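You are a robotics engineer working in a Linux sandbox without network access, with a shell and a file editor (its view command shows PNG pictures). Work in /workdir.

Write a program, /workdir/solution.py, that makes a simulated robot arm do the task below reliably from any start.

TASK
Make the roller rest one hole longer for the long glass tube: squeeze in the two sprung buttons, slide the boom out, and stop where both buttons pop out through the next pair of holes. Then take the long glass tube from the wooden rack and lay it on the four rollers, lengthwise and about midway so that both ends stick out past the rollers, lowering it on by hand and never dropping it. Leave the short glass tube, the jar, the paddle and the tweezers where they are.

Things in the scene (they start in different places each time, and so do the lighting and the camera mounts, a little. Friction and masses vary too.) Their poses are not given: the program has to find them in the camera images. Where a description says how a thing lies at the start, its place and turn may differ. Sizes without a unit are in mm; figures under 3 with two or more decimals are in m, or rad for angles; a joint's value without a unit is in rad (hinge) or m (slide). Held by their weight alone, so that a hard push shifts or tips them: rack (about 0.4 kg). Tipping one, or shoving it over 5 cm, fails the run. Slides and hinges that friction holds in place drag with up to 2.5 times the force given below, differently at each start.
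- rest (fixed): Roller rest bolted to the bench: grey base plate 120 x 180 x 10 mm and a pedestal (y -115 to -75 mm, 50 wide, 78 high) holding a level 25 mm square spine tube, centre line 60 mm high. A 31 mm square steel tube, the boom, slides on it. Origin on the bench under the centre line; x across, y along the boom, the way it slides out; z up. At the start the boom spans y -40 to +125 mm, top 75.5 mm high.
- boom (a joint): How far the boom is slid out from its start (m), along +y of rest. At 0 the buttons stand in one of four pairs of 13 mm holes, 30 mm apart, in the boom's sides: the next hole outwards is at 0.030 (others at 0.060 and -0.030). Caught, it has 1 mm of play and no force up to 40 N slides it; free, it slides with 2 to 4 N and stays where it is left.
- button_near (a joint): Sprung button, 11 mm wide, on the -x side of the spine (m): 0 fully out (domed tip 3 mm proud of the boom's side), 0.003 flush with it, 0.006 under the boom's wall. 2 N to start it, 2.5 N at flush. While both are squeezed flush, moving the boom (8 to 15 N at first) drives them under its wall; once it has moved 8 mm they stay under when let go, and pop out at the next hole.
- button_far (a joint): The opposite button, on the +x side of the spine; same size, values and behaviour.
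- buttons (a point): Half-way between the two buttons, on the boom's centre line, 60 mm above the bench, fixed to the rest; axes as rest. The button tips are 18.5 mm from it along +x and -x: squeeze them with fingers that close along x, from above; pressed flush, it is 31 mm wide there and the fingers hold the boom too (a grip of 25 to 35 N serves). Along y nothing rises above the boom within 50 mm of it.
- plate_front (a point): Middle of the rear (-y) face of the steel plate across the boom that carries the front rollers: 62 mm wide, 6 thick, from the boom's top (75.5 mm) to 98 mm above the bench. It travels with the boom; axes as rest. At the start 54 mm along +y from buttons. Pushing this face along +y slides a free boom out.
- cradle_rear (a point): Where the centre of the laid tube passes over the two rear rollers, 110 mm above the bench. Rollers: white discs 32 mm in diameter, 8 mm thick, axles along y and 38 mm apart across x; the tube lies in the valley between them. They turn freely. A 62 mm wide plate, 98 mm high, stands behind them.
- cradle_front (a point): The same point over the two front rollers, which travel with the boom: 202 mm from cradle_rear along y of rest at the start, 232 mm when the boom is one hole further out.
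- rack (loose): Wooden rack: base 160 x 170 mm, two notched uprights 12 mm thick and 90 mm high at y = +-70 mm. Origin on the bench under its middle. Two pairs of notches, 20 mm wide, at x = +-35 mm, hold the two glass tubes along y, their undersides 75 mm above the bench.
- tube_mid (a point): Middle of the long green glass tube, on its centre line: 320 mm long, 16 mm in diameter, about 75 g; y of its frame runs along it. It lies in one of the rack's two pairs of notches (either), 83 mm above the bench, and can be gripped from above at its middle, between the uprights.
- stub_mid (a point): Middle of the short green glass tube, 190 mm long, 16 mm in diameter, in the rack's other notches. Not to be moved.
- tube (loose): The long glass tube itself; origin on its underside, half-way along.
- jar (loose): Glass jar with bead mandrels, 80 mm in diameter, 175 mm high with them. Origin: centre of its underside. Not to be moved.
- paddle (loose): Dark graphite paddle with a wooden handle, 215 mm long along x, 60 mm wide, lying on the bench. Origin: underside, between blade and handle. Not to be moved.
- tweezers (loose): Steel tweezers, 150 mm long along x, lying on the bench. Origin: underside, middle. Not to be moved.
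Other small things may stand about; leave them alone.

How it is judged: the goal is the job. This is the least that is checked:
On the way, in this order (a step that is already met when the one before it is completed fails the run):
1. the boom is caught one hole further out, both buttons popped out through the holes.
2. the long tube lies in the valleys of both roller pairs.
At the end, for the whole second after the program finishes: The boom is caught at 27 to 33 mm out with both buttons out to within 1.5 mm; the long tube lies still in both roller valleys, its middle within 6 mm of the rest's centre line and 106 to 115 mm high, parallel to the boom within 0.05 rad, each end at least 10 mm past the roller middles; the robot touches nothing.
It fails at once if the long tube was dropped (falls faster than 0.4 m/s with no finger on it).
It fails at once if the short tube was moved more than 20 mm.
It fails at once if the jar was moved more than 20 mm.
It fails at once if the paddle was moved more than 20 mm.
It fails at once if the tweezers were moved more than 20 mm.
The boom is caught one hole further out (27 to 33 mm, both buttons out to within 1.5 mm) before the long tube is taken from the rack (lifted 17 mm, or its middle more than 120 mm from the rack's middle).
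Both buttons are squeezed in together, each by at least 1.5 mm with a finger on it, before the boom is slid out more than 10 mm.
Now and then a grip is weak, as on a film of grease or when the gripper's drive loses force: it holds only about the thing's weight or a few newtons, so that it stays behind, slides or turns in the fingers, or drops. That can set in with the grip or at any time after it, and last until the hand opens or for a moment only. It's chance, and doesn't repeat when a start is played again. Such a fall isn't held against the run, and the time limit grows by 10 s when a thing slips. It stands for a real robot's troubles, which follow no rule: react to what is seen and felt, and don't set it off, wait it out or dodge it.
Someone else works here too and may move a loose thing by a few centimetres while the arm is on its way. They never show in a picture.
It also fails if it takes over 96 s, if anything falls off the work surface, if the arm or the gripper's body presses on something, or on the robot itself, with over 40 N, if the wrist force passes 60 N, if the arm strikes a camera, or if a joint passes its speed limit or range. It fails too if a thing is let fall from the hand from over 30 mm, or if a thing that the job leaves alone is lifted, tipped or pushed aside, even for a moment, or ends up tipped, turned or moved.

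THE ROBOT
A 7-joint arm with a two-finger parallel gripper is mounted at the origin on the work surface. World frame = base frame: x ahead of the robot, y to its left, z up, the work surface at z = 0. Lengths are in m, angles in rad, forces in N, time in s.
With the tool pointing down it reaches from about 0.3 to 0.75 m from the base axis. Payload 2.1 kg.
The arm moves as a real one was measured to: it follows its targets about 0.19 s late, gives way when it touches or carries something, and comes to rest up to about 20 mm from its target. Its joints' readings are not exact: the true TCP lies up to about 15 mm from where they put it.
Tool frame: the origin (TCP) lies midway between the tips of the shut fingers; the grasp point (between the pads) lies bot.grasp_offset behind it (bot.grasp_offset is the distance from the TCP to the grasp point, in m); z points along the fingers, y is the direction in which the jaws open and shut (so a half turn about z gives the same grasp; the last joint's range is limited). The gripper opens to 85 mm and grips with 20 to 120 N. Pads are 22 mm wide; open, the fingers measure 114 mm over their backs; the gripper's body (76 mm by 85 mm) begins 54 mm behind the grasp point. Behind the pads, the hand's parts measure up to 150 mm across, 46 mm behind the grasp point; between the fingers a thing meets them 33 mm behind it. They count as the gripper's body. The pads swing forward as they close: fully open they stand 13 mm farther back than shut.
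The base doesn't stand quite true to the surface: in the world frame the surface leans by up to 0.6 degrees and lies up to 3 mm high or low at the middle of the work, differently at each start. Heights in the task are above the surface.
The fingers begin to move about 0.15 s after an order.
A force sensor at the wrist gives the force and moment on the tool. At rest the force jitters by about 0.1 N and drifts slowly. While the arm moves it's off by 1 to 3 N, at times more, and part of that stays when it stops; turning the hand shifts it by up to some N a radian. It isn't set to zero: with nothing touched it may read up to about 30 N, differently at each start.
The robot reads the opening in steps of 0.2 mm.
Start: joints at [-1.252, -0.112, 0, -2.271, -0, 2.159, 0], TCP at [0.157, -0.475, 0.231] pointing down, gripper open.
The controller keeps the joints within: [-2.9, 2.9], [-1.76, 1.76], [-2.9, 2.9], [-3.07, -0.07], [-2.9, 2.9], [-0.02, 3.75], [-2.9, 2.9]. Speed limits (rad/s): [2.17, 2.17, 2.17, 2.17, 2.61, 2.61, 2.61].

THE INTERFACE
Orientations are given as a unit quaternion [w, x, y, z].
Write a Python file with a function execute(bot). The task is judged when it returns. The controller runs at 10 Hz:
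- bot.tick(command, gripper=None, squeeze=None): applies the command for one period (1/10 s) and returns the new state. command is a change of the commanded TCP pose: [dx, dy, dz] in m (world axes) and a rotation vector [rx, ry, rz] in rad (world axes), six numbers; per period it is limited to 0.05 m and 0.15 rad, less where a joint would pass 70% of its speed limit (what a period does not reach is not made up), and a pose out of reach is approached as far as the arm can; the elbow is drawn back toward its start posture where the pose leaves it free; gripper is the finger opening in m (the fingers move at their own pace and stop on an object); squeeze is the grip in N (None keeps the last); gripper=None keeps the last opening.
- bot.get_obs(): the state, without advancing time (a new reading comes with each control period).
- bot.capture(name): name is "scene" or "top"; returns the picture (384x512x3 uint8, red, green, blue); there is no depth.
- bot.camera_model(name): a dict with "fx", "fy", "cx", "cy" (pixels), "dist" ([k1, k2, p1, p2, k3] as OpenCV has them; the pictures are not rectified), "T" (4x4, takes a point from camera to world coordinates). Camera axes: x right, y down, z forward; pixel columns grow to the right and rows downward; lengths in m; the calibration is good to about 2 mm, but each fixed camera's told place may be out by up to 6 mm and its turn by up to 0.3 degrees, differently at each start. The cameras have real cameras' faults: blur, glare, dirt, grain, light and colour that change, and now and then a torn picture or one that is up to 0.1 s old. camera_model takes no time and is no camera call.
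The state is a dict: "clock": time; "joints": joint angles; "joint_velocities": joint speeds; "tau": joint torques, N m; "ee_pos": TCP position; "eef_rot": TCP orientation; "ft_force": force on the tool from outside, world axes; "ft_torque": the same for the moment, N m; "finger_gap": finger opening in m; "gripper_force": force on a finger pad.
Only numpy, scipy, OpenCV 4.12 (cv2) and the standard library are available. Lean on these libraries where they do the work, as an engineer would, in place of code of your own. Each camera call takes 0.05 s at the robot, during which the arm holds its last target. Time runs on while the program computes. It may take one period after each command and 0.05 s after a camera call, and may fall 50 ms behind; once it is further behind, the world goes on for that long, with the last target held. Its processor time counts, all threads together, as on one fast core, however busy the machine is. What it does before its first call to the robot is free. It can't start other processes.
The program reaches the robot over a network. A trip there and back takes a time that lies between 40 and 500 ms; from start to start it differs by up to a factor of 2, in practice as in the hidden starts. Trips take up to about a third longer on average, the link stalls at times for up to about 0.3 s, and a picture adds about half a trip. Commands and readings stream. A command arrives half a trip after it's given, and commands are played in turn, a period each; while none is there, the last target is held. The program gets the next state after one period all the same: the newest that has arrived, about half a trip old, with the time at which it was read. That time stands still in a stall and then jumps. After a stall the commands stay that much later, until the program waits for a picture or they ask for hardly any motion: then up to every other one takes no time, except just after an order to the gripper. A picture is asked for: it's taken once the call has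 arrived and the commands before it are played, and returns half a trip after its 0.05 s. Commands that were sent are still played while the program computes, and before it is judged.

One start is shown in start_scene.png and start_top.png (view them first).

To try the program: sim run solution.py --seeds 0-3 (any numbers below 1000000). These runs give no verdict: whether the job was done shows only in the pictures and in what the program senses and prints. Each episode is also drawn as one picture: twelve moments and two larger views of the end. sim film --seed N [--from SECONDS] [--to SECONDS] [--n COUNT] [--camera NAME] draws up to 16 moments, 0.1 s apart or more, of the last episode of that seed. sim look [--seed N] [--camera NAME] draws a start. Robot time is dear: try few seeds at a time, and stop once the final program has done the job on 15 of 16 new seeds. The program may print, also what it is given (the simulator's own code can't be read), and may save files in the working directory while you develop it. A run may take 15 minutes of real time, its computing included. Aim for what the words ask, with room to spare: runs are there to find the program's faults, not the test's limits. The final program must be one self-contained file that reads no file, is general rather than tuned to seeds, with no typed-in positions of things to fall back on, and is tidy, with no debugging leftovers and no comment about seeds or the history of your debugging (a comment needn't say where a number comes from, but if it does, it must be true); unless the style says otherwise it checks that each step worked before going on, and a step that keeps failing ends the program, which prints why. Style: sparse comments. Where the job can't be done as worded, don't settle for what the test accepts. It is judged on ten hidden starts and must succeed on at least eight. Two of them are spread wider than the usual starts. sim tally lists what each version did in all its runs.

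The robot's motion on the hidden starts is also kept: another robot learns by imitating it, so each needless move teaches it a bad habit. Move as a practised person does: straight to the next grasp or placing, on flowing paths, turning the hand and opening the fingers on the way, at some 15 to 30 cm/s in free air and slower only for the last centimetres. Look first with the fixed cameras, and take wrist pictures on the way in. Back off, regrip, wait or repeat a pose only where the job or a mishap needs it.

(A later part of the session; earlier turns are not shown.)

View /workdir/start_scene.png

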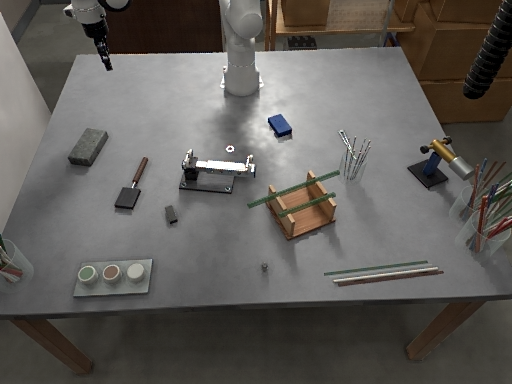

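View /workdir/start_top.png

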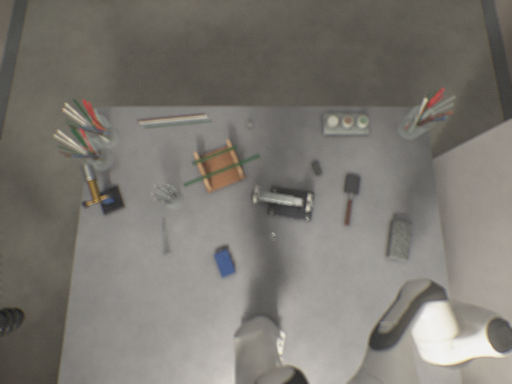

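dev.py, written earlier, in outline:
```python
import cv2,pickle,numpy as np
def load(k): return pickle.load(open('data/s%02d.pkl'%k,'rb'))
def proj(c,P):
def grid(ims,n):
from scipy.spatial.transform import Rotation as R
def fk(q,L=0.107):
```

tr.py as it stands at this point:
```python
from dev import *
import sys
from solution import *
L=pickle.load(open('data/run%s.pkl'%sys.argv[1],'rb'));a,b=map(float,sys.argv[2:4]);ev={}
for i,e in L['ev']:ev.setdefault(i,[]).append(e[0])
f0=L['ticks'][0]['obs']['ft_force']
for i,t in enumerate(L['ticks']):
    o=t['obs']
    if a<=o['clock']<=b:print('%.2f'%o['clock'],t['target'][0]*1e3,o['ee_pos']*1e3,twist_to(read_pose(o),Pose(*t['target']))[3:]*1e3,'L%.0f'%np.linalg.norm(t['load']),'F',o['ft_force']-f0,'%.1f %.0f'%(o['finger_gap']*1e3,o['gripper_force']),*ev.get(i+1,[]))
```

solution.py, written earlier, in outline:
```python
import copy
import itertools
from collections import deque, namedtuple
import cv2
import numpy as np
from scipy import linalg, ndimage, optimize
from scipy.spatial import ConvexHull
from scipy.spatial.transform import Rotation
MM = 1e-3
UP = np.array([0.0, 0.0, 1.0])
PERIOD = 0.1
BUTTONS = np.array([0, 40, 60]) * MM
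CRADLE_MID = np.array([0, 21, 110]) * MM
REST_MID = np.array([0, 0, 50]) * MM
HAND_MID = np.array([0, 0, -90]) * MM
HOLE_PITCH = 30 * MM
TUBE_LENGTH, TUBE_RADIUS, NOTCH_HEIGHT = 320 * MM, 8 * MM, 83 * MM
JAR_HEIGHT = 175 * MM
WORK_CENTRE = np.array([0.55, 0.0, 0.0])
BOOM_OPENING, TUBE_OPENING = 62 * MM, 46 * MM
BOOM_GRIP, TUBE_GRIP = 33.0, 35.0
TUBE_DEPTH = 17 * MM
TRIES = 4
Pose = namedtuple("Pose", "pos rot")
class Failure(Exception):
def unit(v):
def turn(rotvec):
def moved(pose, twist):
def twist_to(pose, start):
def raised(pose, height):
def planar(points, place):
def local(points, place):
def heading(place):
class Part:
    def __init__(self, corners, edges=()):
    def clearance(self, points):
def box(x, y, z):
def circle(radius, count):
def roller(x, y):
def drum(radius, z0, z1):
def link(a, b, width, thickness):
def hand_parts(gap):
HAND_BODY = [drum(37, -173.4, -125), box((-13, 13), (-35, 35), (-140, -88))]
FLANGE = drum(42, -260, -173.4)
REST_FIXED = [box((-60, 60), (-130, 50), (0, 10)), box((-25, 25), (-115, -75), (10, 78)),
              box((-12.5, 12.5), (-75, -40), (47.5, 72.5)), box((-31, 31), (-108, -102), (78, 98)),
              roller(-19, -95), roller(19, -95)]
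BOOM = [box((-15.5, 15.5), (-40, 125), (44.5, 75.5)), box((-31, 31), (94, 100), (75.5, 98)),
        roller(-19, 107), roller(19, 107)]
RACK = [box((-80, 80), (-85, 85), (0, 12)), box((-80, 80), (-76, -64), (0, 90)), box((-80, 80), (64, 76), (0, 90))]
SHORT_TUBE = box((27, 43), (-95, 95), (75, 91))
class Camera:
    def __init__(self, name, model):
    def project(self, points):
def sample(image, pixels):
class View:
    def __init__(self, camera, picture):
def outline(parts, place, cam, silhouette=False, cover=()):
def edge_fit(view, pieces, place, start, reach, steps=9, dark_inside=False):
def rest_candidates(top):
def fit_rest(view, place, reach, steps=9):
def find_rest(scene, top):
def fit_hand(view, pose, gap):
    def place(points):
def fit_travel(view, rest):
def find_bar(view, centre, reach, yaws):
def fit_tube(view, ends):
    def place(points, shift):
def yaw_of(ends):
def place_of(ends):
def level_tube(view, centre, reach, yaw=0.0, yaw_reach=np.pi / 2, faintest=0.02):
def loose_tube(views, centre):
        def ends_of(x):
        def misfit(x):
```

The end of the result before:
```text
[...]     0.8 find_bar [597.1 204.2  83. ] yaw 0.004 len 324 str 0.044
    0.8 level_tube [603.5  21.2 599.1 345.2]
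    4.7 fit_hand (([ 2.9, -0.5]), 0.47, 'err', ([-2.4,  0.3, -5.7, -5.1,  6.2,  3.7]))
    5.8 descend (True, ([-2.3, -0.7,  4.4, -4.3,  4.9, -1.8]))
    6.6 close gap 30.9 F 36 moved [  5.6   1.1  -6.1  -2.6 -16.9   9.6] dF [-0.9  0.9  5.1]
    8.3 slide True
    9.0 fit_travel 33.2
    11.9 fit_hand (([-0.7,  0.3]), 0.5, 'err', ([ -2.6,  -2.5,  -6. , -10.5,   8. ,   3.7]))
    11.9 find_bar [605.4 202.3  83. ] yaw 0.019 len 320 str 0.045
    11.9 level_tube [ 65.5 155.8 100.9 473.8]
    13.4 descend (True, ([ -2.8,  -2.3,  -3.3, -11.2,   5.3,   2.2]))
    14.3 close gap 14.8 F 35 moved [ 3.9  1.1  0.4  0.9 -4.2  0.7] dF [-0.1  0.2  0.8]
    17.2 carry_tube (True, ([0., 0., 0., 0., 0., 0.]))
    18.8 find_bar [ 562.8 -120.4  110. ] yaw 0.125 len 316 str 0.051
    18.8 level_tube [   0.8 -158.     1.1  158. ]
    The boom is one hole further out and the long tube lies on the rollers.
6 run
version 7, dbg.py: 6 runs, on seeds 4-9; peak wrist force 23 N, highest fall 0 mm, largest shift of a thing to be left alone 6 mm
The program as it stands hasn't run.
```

```bash
cd /workdir; cat > shift.py <<'E'
from dev import *
from solution import *
import sys
class B:
    def __init__(s,L):s.L=L
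    def camera_model(s,n):return s.L['cam'][n]
for k in sys.argv[1:]:
    L=pickle.load(open('data/run%s.pkl'%k,'rb'));sv=Survey(B(L));cam=sv.camera('scene')
    V=[View(cam,sh['im']) for sh in L['shots'] if sh['name']=='scene']
    tube=level_tube(V[0],WORK_CENTRE+.083*UP,.3);rk=find_rack(V[0],tube)
    pc=outline(RACK+[SHORT_TUBE],lambda p:planar(p,rk),cam)
    u,v=cam.project(np.r_[rk[:2],.04]).astype(int);out=[]
    g=lambda w:cv2.GaussianBlur(w.green,(0,0),.7)
    for w in V[1:]:
        t=g(V[0])[v+2:v+28,u-34:u+34];r=cv2.matchTemplate(g(w)[v-16:v+46,u-52:u+52],t,cv2.TM_CCOEFF_NORMED);r=cv2.resize(r,None,fx=9,fy=9,interpolation=cv2.INTER_CUBIC);i,j=np.unravel_index(r.argmax(),r.shape)
        out.append(np.array([(i-4)/9-18,(j-4)/9-18])*[4.3,3.1])
    print(k,*out)
E
python3 shift.py 0 1 2 3 4 5 6 7 8 9; python3 tr.py 6 14 22.5; python3 tr.py 7 12.4 15
```

View /workdir/pics/z.png

```text
0 [ 1.9 -1.4] [ 1.9 -2.1] [ 1.9 -2.1] [ 7.2 -3.8]
1 [-0.5  0.3] [-0.5  0.3] [ 1.4 -0.3] [-0.5  0.3]
2 [ 1.  -0.7] [ 1.  -0.7] [ 0.5 -0.7] [-73.6 -17.6]
3 [-1.  1.] [ 1. -1.] [ 1. -1.] [-78.8 -15.8]
4 [-0.5  0.7] [-0.5 -0.7] [ 1.  -0.3] [ 1.9 -0.7]
5 [-1.   0.3] [-1.9  0.3] [-1.9  1. ] [-73.1   2.1]
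6 [ 1.  -1.4] [ 1.  -1.4] [-0.5 -1. ] [ 2.4 -1.7] [ 2.4 -1.4] [-74.1 -26.2]
7 [1.  0.7] [-1.  -0.7] [ 1.  -0.7] [1.  0.7] [ 1.  -0.7]
8 [0.5 0.3] [0.5 0. ] [-0.5 -0.7] [-73.6  14.5] [-73.1  14.8]
9 [ 0.5 -0.3] [1. 0.] [ 1.  -0.3] [3.3 0.3]
14.22 [691.2  51.3 116.4] [693.3  49.6 115.5] [5.1 5.7 0.2] L0 F [-3.4 -8.2 -0.2] 45.9 0
14.37 [691.8  51.9 108. ] [693.3  49.6 115.5] [6.  6.8 3. ] L0 F [-3.4 -8.4  0. ] 45.9 0
14.46 [692.2  52.3  98.7] [693.3  49.6 115.5] [6.4 7.3 4.4] L0 F [-3.5 -8.  -0.2] 45.9 0
14.56 [692.4  52.5  89.5] [693.3  49.6 115.5] [6.4 7.4 4.4] L0 F [-3.5 -8.2 -0. ] 45.9 0
14.59 [692.5  52.5  81.9] [693.3  49.6 115.5] [6.4 7.4 4.4] L0 F [-3.3 -8.  -0.1] 45.9 0
14.59 [692.5  52.5  77.2] [693.3  49.6 115.5] [6.4 7.4 4.4] L0 F [-3.3 -8.  -0.1] 45.9 0
14.83 [692.5  52.5  74. ] [693.1  49.5 113.8] [6.3 8.7 4.4] L0 F [-3.4 -8.5  0.5] 45.9 0
14.94 [692.5  52.5  71.3] [693.   49.4 107.8] [6.1 7.4 4.3] L0 F [-3.5 -8.1  0.4] 45.9 0
15.06 [692.5  52.5  71.3] [691.9  49.2  99.2] [5.6 9.3 4.1] L0 F [-3.6 -8.6 -0.5] 45.9 0
15.16 [692.5  52.5  71.3] [691.6  49.1  94.2] [ 5.3 10.4  4. ] L0 F [-3.1 -7.9  0.3] 45.9 0
15.23 [692.5  52.5  71.3] [691.7  49.1  90.7] [5.2 9.5 4. ] L0 F [-3.2 -8.3  0.5] 45.9 0
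15.37 [692.5  52.5  71.3] [691.7  49.   82.5] [4.8 9.  3.9] L0 F [-3.4 -8.1  0. ] 45.9 0
15.47 [692.5  52.5  71.3] [691.6  48.8  76. ] [4.5 9.7 3.8] L0 F [-3.9 -8.2 -0.3] 45.9 0
15.57 [693.9  53.1  71.4] [691.6  48.8  71.4] [ 4.2 10.2  3.8] L0 F [-3.6 -8.1 -0.3] 45.9 0
15.65 [693.9  53.1  71.4] [691.5  48.8  69.2] [ 4.1 10.6  3.8] L0 F [-3.6 -8.1 -0.2] 45.9 0
15.75 [693.9  53.1  71.4] [691.5  48.8  68. ] [ 4.1 10.9  3.9] L0 F [-3.4 -8.2 -0.2] 45.9 0
15.88 [693.9  53.1  71.4] [691.6  49.   68. ] [ 4.3 10.5  4. ] L0 F [-3.1 -8.1  0. ] 45.9 0
15.96 [693.9  53.1  71.4] [691.6  49.1  68. ] [ 4.4 10.4  4.2] L0 F [-3.3 -8.3 -0.2] 45.9 0
16.06 [693.9  53.1  71.4] [691.6  49.4  68.1] [ 4.6 10.3  4.5] L0 F [-3.6 -8.4 -0.1] 45.9 0
16.10 [693.9  53.1  71.4] [692.   49.6  68.2] [4.8 9.7 4.7] L0 F [-4.  -8.1 -0.1] 45.9 0 descend
16.20 [693.9  53.1  71.4] [693.4  50.1  68.7] [5.3 7.5 5.2] L0 F [-3.4 -8.5  0.1] 45.9 0
16.38 [693.9  53.1  71.4] [694.5  50.5  68.7] [5.6 6.  5.6] L0 F [-3.6 -8.2  0.1] 45.9 0
16.48 [693.9  53.1  71.4] [694.7  50.6  68.5] [5.6 6.1 5.6] L0 F [-3.6 -8.3  0. ] 45.9 0
16.57 [693.9  53.1  71.4] [694.7  50.6  68.3] [5.6 6.2 5.6] L0 F [-3.4 -8.2  0. ] 45.9 0
16.66 [693.9  53.1  71.4] [694.7  50.6  68.3] [5.6 6.2 5.7] L0 F [-3.5 -8.3 -0.1] 45.9 0
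16.73 [693.9  53.1  71.4] [694.7  50.7  68.4] [5.7 6.1 5.7] L0 F [-3.4 -8.2 -0.1] 45.9 0
16.88 [693.9  53.1  71.4] [694.7  50.8  68.4] [5.8 6.  5.8] L0 F [-3.5 -8.5 -0.1] 31.5 0
16.98 [693.9  53.1  71.4] [694.8  50.8  68.4] [5.8 6.  5.9] L0 F [-3.8 -8.8  1.4] 16.5 2
17.05 [693.9  53.1  71.4] [694.9  50.8  68.6] [5.9 5.7 5.9] L0 F [-3.9 -8.5 -0.6] 14.8 35
17.05 [693.9  53.1  71.4] [694.9  50.8  68.6] [5.9 5.7 5.9] L0 F [-3.9 -8.5 -0.6] 14.8 35
17.27 [693.9  53.1  71.4] [694.9  50.8  68.5] [5.9 5.8 5.9] L0 F [-3.9 -8.3  0.6] 14.8 35 close gap 14.8 F 35
17.38 [693.9  53.1  75.5] [694.9  50.8  68.5] [5.9 5.8 5.9] L0 F [-4.  -8.4  0.8] 14.8 35
17.40 [693.9  53.1  85.3] [694.9  50.8  68.5] [5.9 5.8 5.9] L0 F [-4.  -8.6  0.5] 14.8 35
17.47 [693.9  53.1 100.7] [694.9  50.8  68.5] [5.9 5.8 5.9] L0 F [-3.9 -8.6  0.5] 14.8 35
17.68 [693.9  53.1 121.9] [694.9  50.8  68.5] [5.9 5.8 5.9] L0 F [-4.2 -8.8  0.4] 14.8 35
17.77 [693.8  53.1 148.2] [694.9  50.9  68.5] [5.9 5.8 5.9] L0 F [-3.6 -8.5 -0.3] 15.9 5
17.88 [693.8  53.1 144.3] [694.9  50.9  69.3] [5.9 6.9 6. ] L0 F [-3.5 -8.4 -0.9] 15.9 5
17.98 [693.8  53.1 135.3] [694.9  51.1  74.1] [ 6.  10.1  6.2] L0 F [-4.1 -8.3 -1.9] 14.8 36
18.04 [693.8  53.1 124.1] [695.   51.2  79.5] [ 6.1 11.9  6.3] L0 F [-3.7 -8.6 -1.9] 14.8 36
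18.14 [693.8  53.1 112.9] [696.2  51.5  94. ] [ 6.7 12.2  6.4] L0 F [-2.9 -8.8 -2. ] 14.8 36
18.27 [693.9  53.1 101.7] [698.1  52.1 121. ] [7.9 9.9 6.6] L0 F [-3.4 -8.8 -0.3] 14.8 36
18.35 [693.9  53.1  91.7] [702.1  52.5 136. ] [ 9.5 -7.1  6.3] L0 F [-3.2 -8.4  2.1] 14.8 36
18.45 [693.9  53.1  84.6] [703.3  52.6 140.7] [ 10.  -13.7   5.9] L0 F [-2.2 -8.1  0.9] 14.8 36
18.55 [693.9  53.1  80.5] [699.5  52.3 134. ] [ 9.2 -2.8  5.7] L0 F [-3.1 -8.1 -0.3] 14.8 36
18.68 [693.9  53.1  77.3] [695.1  51.7 118.3] [8.1 5.9 5.2] L0 F [-3.4 -8.6 -0.3] 14.8 36
18.74 [693.9  53.1  74. ] [693.7  51.5 109. ] [7.6 8.2 5. ] L0 F [-3.4 -8.6 -0.8] 14.8 36
18.84 [693.9  53.1  71.4] [692.5  51.2  96.1] [ 7.  10.4  4.8] L0 F [-3.9 -7.8 -0.6] 14.8 36
18.97 [693.9  53.1  71.4] [692.1  51.1  83.3] [ 6.4 12.1  4.7] L0 F [-3.7 -8.2 -1.2] 14.8 36
19.07 [693.9  53.1  71.4] [692.2  51.1  76.4] [ 6.1 12.8  4.7] L0 F [-3.6 -8.2 -1. ] 14.8 36 carry_tube
19.18 [693.9  53.1  71.4] [692.3  51.1  72.9] [ 6.  12.7  4.7] L0 F [-3.6 -8.  -0.8] 14.8 36
19.27 [693.9  53.1  71.4] [692.9  51.2  72.2] [ 6.1 10.7  4.7] L0 F [-4.1 -8.4  2. ] 14.8 37
19.33 [693.9  53.1  71.4] [693.1  51.2  72.2] [ 6.2 10.1  4.7] L0 F [-3.7 -8.1  1.6] 14.8 37 find_bar level_tube
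20.13 [693.9  53.1  71.4] [693.   51.3  69.5] [ 6.2 10.2  4.9] L0 F [-3.4 -8.  -0. ] 45.9 0
20.15 [693.9  53.1  71.4] [693.   51.4  69.5] [ 6.2 10.1  4.9] L0 F [-3.4 -7.9  0.2] 45.9 0
20.33 [693.9  53.1  71.4] [693.   51.3  69.5] [ 6.2 10.2  4.9] L0 F [-3.3 -8.2  0.3] 45.9 0
20.44 [693.9  53.1  71.4] [693.   51.3  69.5] [ 6.2 10.1  4.9] L0 F [-3.3 -8.1  0.2] 45.9 0 fit_hand find_bar level_tube
21.22 [693.8  52.2  71.6] [693.   51.4  69.5] [ 6.4 10.1 16.5] L0 F [-3.3 -8.1 -0. ] 45.9 0
21.31 [693.8  52.2  71.6] [693.   51.4  69.5] [ 6.4 10.1 16.5] L0 F [-3.1 -8.3  0.3] 45.9 0 descend
21.41 [693.8  52.2  71.6] [693.   51.4  69.5] [ 6.4 10.1 16.5] L0 F [-3.4 -8.4  0.1] 45.9 0
21.48 [693.8  52.2  71.6] [693.   51.4  69.5] [ 6.4 10.1 16.5] L0 F [-3.5 -8.1  0.3] 45.9 0
21.59 [693.8  52.2  71.6] [693.   51.4  69.5] [ 6.4 10.1 15.5] L0 F [-3.5 -8.1  0.2] 45.9 0
21.69 [693.8  52.2  71.6] [693.   51.2  69.5] [ 6.4 10.1  9.6] L0 F [-3.4 -8.   0.2] 45.9 0
21.82 [693.8  52.2  71.6] [693.   51.   69.5] [ 6.5 10.1  6.2] L0 F [-3.4 -8.2  0. ] 45.9 0
21.91 [693.8  52.2  71.6] [693.   50.8  69.5] [ 6.5 10.1  5.7] L0 F [-3.4 -8.2  0. ] 34.0 0
22.01 [693.8  52.2  71.6] [693.   50.8  69.5] [ 6.5 10.1  5.6] L0 F [-3.4 -8.2  0. ] 19.0 0
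22.12 [693.8  52.2  71.6] [693.2  50.8  69.6] [6.5 9.3 5.5] L0 F [-3.5 -8.2  0.5] 14.8 35
22.23 [693.8  52.2  71.6] [693.3  50.8  69.6] [6.5 9.2 5.5] L0 F [-3.7 -8.2  0.6] 14.8 35 close gap 14.8 F 35
22.31 [693.8  52.2  75.7] [693.3  50.8  69.6] [6.5 9.2 5.5] L0 F [-3.7 -7.9  0.9] 14.8 35
22.31 [693.8  52.2  85.5] [693.3  50.8  69.6] [6.5 9.2 5.5] L0 F [-3.7 -7.9  0.9] 14.8 35
22.41 [693.8  52.2 101. ] [693.3  50.8  69.6] [6.5 9.2 5.5] L0 F [-3.5 -8.   0.9] 14.8 35
12.50 [655.9   9.7 118.9] [652.7   7.2 118.6] [-9.7  9.2 -0.1] L0 F [ 0.1 -1.1  0.2] 45.9 0
12.59 [658.7   9.2 110.3] [652.7   7.2 118.7] [-10.4   8.1  -4.4] L0 F [ 0.3 -0.8 -0.2] 45.9 0
12.68 [660.6   8.9 100.8] [652.7   7.2 118.7] [-10.7   7.6  -6.6] L0 F [ 0.5 -0.9  0.1] 45.9 0
12.76 [661.4   8.8  91.2] [652.7   7.2 118.6] [-10.7   7.6  -6.6] L0 F [ 0.3 -1.   0.1] 45.9 0
12.84 [661.7   8.8  82.8] [653.2   7.2 118.5] [-10.7   7.2  -6.2] L0 F [ 0.2 -0.9  0.3] 45.9 0
13.00 [661.7   8.7  77.6] [655.9   7.2 114.4] [-11.    6.4  -1.6] L0 F [ 0.5 -1.   0.9] 45.9 0
13.11 [661.7   8.7  74.2] [658.    7.2 105.9] [-11.4   5.9   1.5] L0 F [ 0.3 -1.2  1.2] 45.9 0
13.21 [661.7   8.7  71.4] [658.9   7.1  95.1] [-11.8   6.    2.8] L0 F [ 0.3 -1.2 -0.2] 45.9 0
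13.28 [661.7   8.7  71.4] [659.3   7.1  87.8] [-12.    6.4   2.9] L0 F [ 0.6 -1.2 -0.3] 45.9 0
13.37 [661.7   8.7  71.4] [659.6   7.   79.2] [-12.4   7.2   3.1] L0 F [ 0.5 -1.7 -0.2] 45.9 0
13.47 [661.7   8.7  71.4] [659.6   7.   72.7] [-12.6   8.    3.2] L0 F [ 0.6 -1.2 -0.6] 45.9 0
13.61 [663.    8.6  71.4] [659.7   6.9  68.4] [-12.7   8.3   3.3] L0 F [ 0.4 -0.9 -0.5] 45.9 0
13.71 [663.    8.6  71.4] [659.7   6.9  67.8] [-12.8   8.3   3.3] L0 F [ 0.1 -1.1  0. ] 45.9 0
13.78 [663.    8.6  71.4] [659.8   6.9  67.9] [-12.8   7.9   3.3] L0 F [ 0.3 -0.9 -0. ] 45.9 0 descend
13.89 [663.    8.6  71.4] [659.9   6.9  67.9] [-12.8   7.6   3.3] L0 F [ 0.5 -1.1  0.2] 45.9 0
14.00 [663.    8.6  71.4] [661.    7.   68.4] [-12.8   5.8   3.3] L0 F [ 0.2 -1.  -0.1] 45.9 0
14.10 [663.    8.6  71.4] [663.   7.  69.] [-12.8   2.9   3.4] L0 F [ 0.5 -1.1  0. ] 45.9 0
14.18 [663.    8.6  71.4] [663.9   7.   69.1] [-12.8   1.8   3.4] L0 F [ 0.3 -1.3  0.3] 45.9 0
14.28 [663.    8.6  71.4] [664.3   7.   68.8] [-12.8   1.6   3.4] L0 F [ 0.1 -0.9 -0. ] 38.9 0
14.38 [663.    8.6  71.4] [664.3   7.1  68.6] [-12.8   1.8   3.4] L0 F [ 0.3 -1.3 -0.2] 25.1 0
14.47 [663.    8.6  71.4] [664.4   7.   68.6] [-12.8   1.7   3.4] L0 F [-0.6 -1.   0.8] 14.8 35
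14.59 [663.    8.6  71.4] [664.5   7.   68.6] [-12.8   1.6   3.4] L0 F [-0.3 -0.8  0.6] 14.8 35 close gap 14.8 F 35
14.68 [663.    8.6  75.7] [664.5   7.   68.6] [-12.8   1.6   3.4] L0 F [-0.6 -1.   0.4] 14.8 35
14.79 [663.    8.6  85.8] [664.5   7.   68.6] [-12.8   1.6   3.4] L0 F [-0.5 -0.9  0.5] 14.8 35
14.91 [663.    8.6 101.8] [664.5   7.   68.6] [-12.8   1.6   3.4] L0 F [-0.4 -1.   0.8] 14.8 35
```

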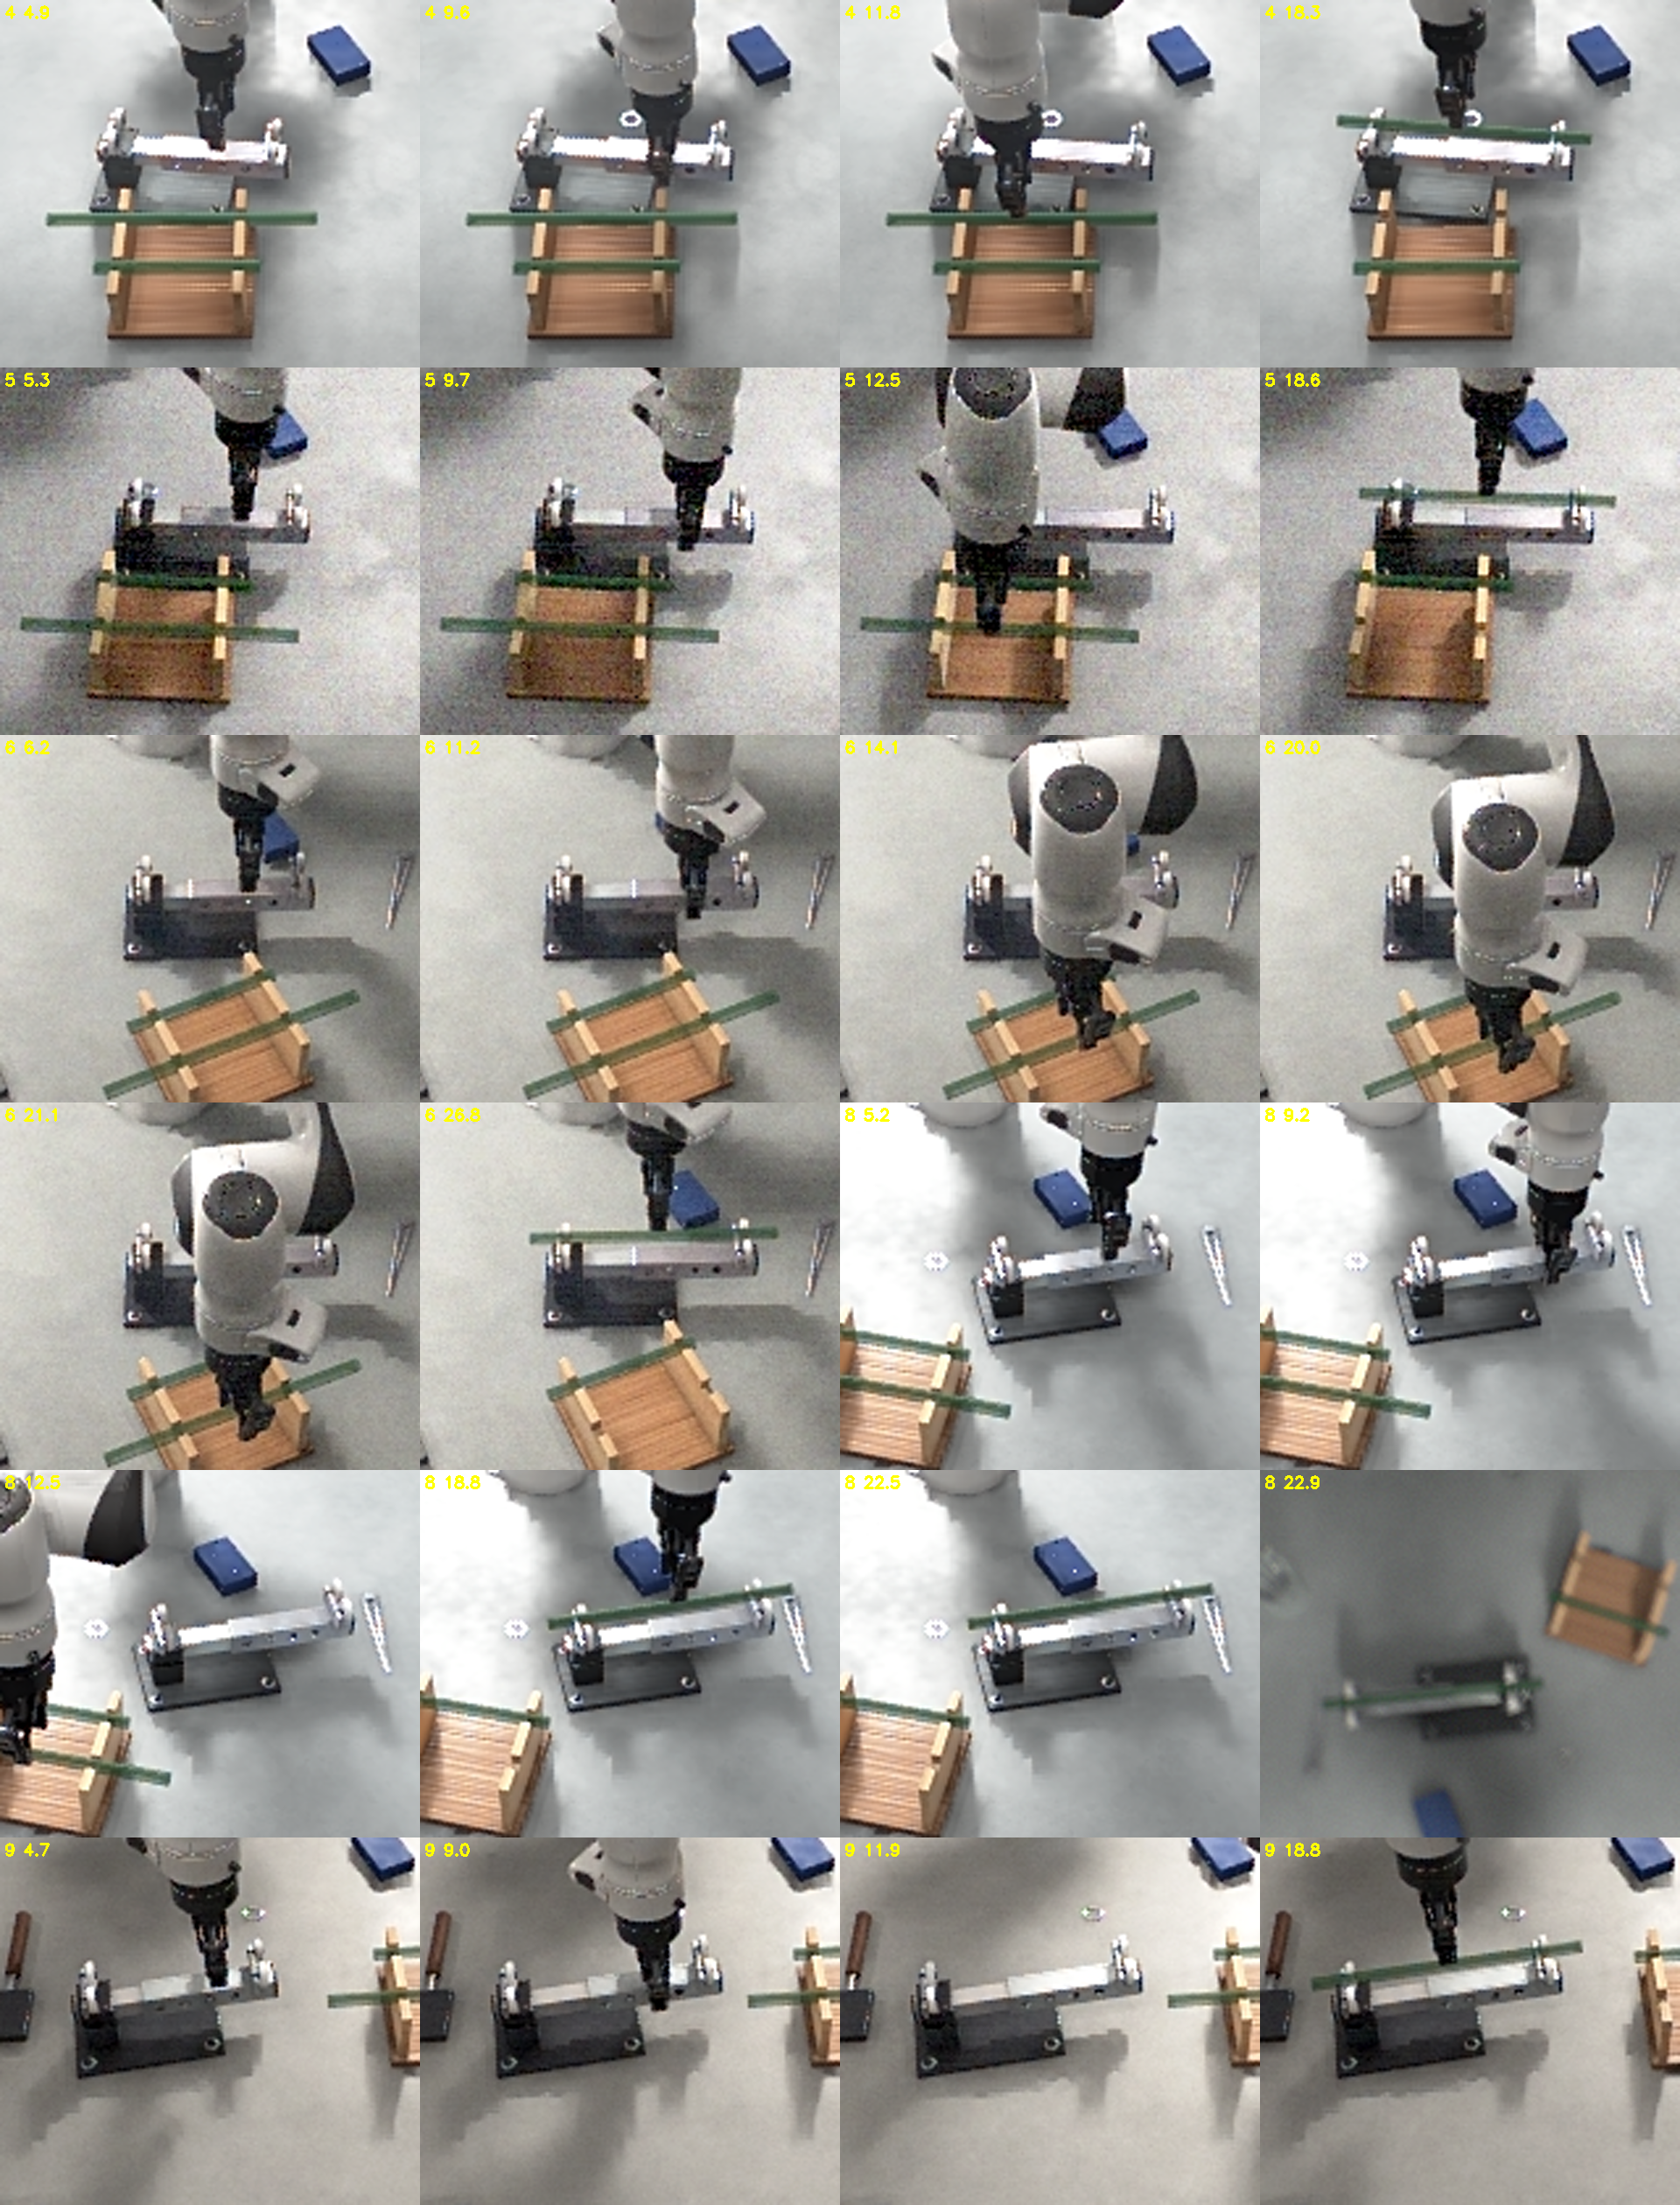

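```bash
cd /workdir; cat > shift.py <<'E'
from dev import *
from solution import *
import sys
class B:
    def __init__(s,L):s.L=L
    def camera_model(s,n):return s.L['cam'][n]
for k in sys.argv[1:]:
    L=pickle.load(open('data/run%s.pkl'%k,'rb'));sv=Survey(B(L));cam=sv.camera('scene')
    V=[View(cam,sh['im']) for sh in L['shots'] if sh['name']=='scene']
    tube=level_tube(V[0],WORK_CENTRE+.083*UP,.3);rk=find_rack(V[0],tube)
    pc=outline(RACK,lambda p:planar(p,rk),cam);pc=pc[pc[:,:,2].max(1)<.02]
    pc=pc[(planar(pc.mean(1),rk)-np.r_[rk[:2],0])[:,0]>0]
    r=[edge_fit(w,pc,planar,rk,(.012,.012,.05),11)[0] for w in V]
    st=planar(np.array([[35,-95,83],[35,95,83]])*MM,rk)
    t=[local(fit_tube(w,st),rk)[:,0].mean() for w in V]
    lt=[local(fit_tube(w,tube),rk)[:,0].mean() for w in V[:4]]
    print(k,'rack',(np.array(r)-r[0])[1:,0]*1e3,'short',np.array(t)*1e3-35,'long',np.array(lt)*1e3+35)
E
python3 shift.py 0 1 2 3 4 5 6 7 8 9
cat > t9.py <<'E'
from dev import *
from solution import *
class B:
    def __init__(s,L):s.L=L
    def camera_model(s,n):return s.L['cam'][n]
rows=[]
for k in range(10):
    L=pickle.load(open('data/run%s.pkl'%k,'rb'));sv=Survey(B(L));S=L['shots']
    V=[View(sv.camera(sh['name']),sh['im']) for sh in S[:2]];a,b,_=find_rest(*V)
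    out=[]
    for i in(2,4):
        o=S[i]['obs'];p=read_pose(o);v=View(sv.camera('scene'),S[i]['im']);px,sc=fit_hand(v,p,o['finger_gap'])
        out+=list((px-v.cam.project(p.pos+p.rot@HAND_MID))*((p.pos+.09*UP-v.cam.eye)@v.cam.rot[:,2])/390*1e3)
    i=[i for i,e in L['ev'] if e[0].startswith('close')][0]
    for j in(i-1,i+8,i+12):
        p=read_pose(L['ticks'][j]['obs']);g=p.pos-.0187*p.rot[:,2];out+=[local(g,a)[0]*1e3]
    out+=[local(g,b)[0]*1e3]
    p0=read_pose(L['ticks'][i-1]['obs']);out+=[(yaw_of(np.array([p0.pos,p.pos]))-a[2])*1e3,((np.arctan2(-p.rot[0,0],p.rot[1,0])-a[2]+np.pi/2)%np.pi-np.pi/2)*1e3]
    rows.append(out);print(k,np.array(out))
print('uv1 uv2 touch(scene x3) touch(top) slideyaw handyaw',np.mean(rows,0),np.std(rows,0))
E
python3 t9.py
```

```text
0 rack [-0.2  0.1  2.7  0.1] short [0.9 0.9 0.9 0.6 1.8] long [0. 0. 0. 0.]
1 rack [0. 0. 0. 0.] short [-0. -0. -0. -0. -0.] long [0. 0. 0. 0.]
2 rack [0. 0. 0. 0.] short [-1.2 -1.3 -3.2 -0.5 -0.5] long [0. 0. 0. 0.]
3 rack [-3.6  0.  -3.6 -3.6] short [-3.  -3.4 -3.6 -3.8 -3.4] long [0. 0. 0. 0.]
4 rack [-0.1 -0.6 -0.6  1.9] short [3.7 3.8 3.7 3.8 4. ] long [ 0. -0. -0. -0.]
5 rack [0.3 0.2 0.5 0. ] short [2.2 1.5 1.  2.4 1. ] long [0. 0. 0. 0.]
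6 rack [-0.2 -0.1  0.   0.8  0.6  0.9] short [-0.  -0.  -0.   2.3 -2.5 -2.4 -0.1] long [-0. -0. -0. -0.]
7 rack [ 0.   0.1 -0.2  0.4  0.4] short [-0. -0. -0. -0.  0.  0.] long [-0.3  1.9 -0.3 -0.5]
8 rack [ 0.1  0.1  0.1  0.  -0.1] short [-0.7 -1.  -1.  -1.  -0.7 -0.7] long [-0. -0. -0. -0.]
9 rack [-0.1 -0.2 -0.1  3.7] short [ 0.   0.   0.  -0.7 -4.4] long [-0. -0. -0. -0.]
0 [ -1.7 -12.5  -2.8  -7.   19.9  20.   20.1   2.3  -9.1  14.4]
1 [-4.   0.9 -2.9  2.4  1.9  1.9  1.9 10.4 -1.2 -2.6]
2 [  1.8  -2.5   1.4  -0.2   5.9   6.    6.2   0.2 -12.4  15.1]
3 [-2.4 -1.4 -2.8  1.1  2.1  2.1  2.   8.3  4.  11.9]
4 [-1.8 -8.7 -1.2 -7.3 17.1 17.1 17.1 11.8 -0.5 22.9]
5 [ -6.3  -4.5  -5.4  -1.    6.8   7.1   7.4   3.  -18.6   7.9]
6 [-4.  -1.1 -2.9  1.2  6.3  6.4  6.3 10.3  1.6 20.2]
7 [-0.8 -4.3  0.2 -4.5 14.2 14.5 14.6  5.9 -9.1 11.7]
8 [-4.7  4.6 -2.2  5.  -4.7 -5.2 -5.3  7.4 20.3 26.5]
9 [ 2.6 -3.5 -1.  -3.1  8.1  8.1  8.2 -1.7  1.7 11.1]
uv1 uv2 touch(scene x3) touch(top) slideyaw handyaw [-2.1 -3.3 -2.  -1.3  7.8  7.8  7.8  5.8 -2.3 13.9] [ 2.7  4.5  1.8  3.8  7.1  7.2  7.3  4.4 10.2  7.8]
```

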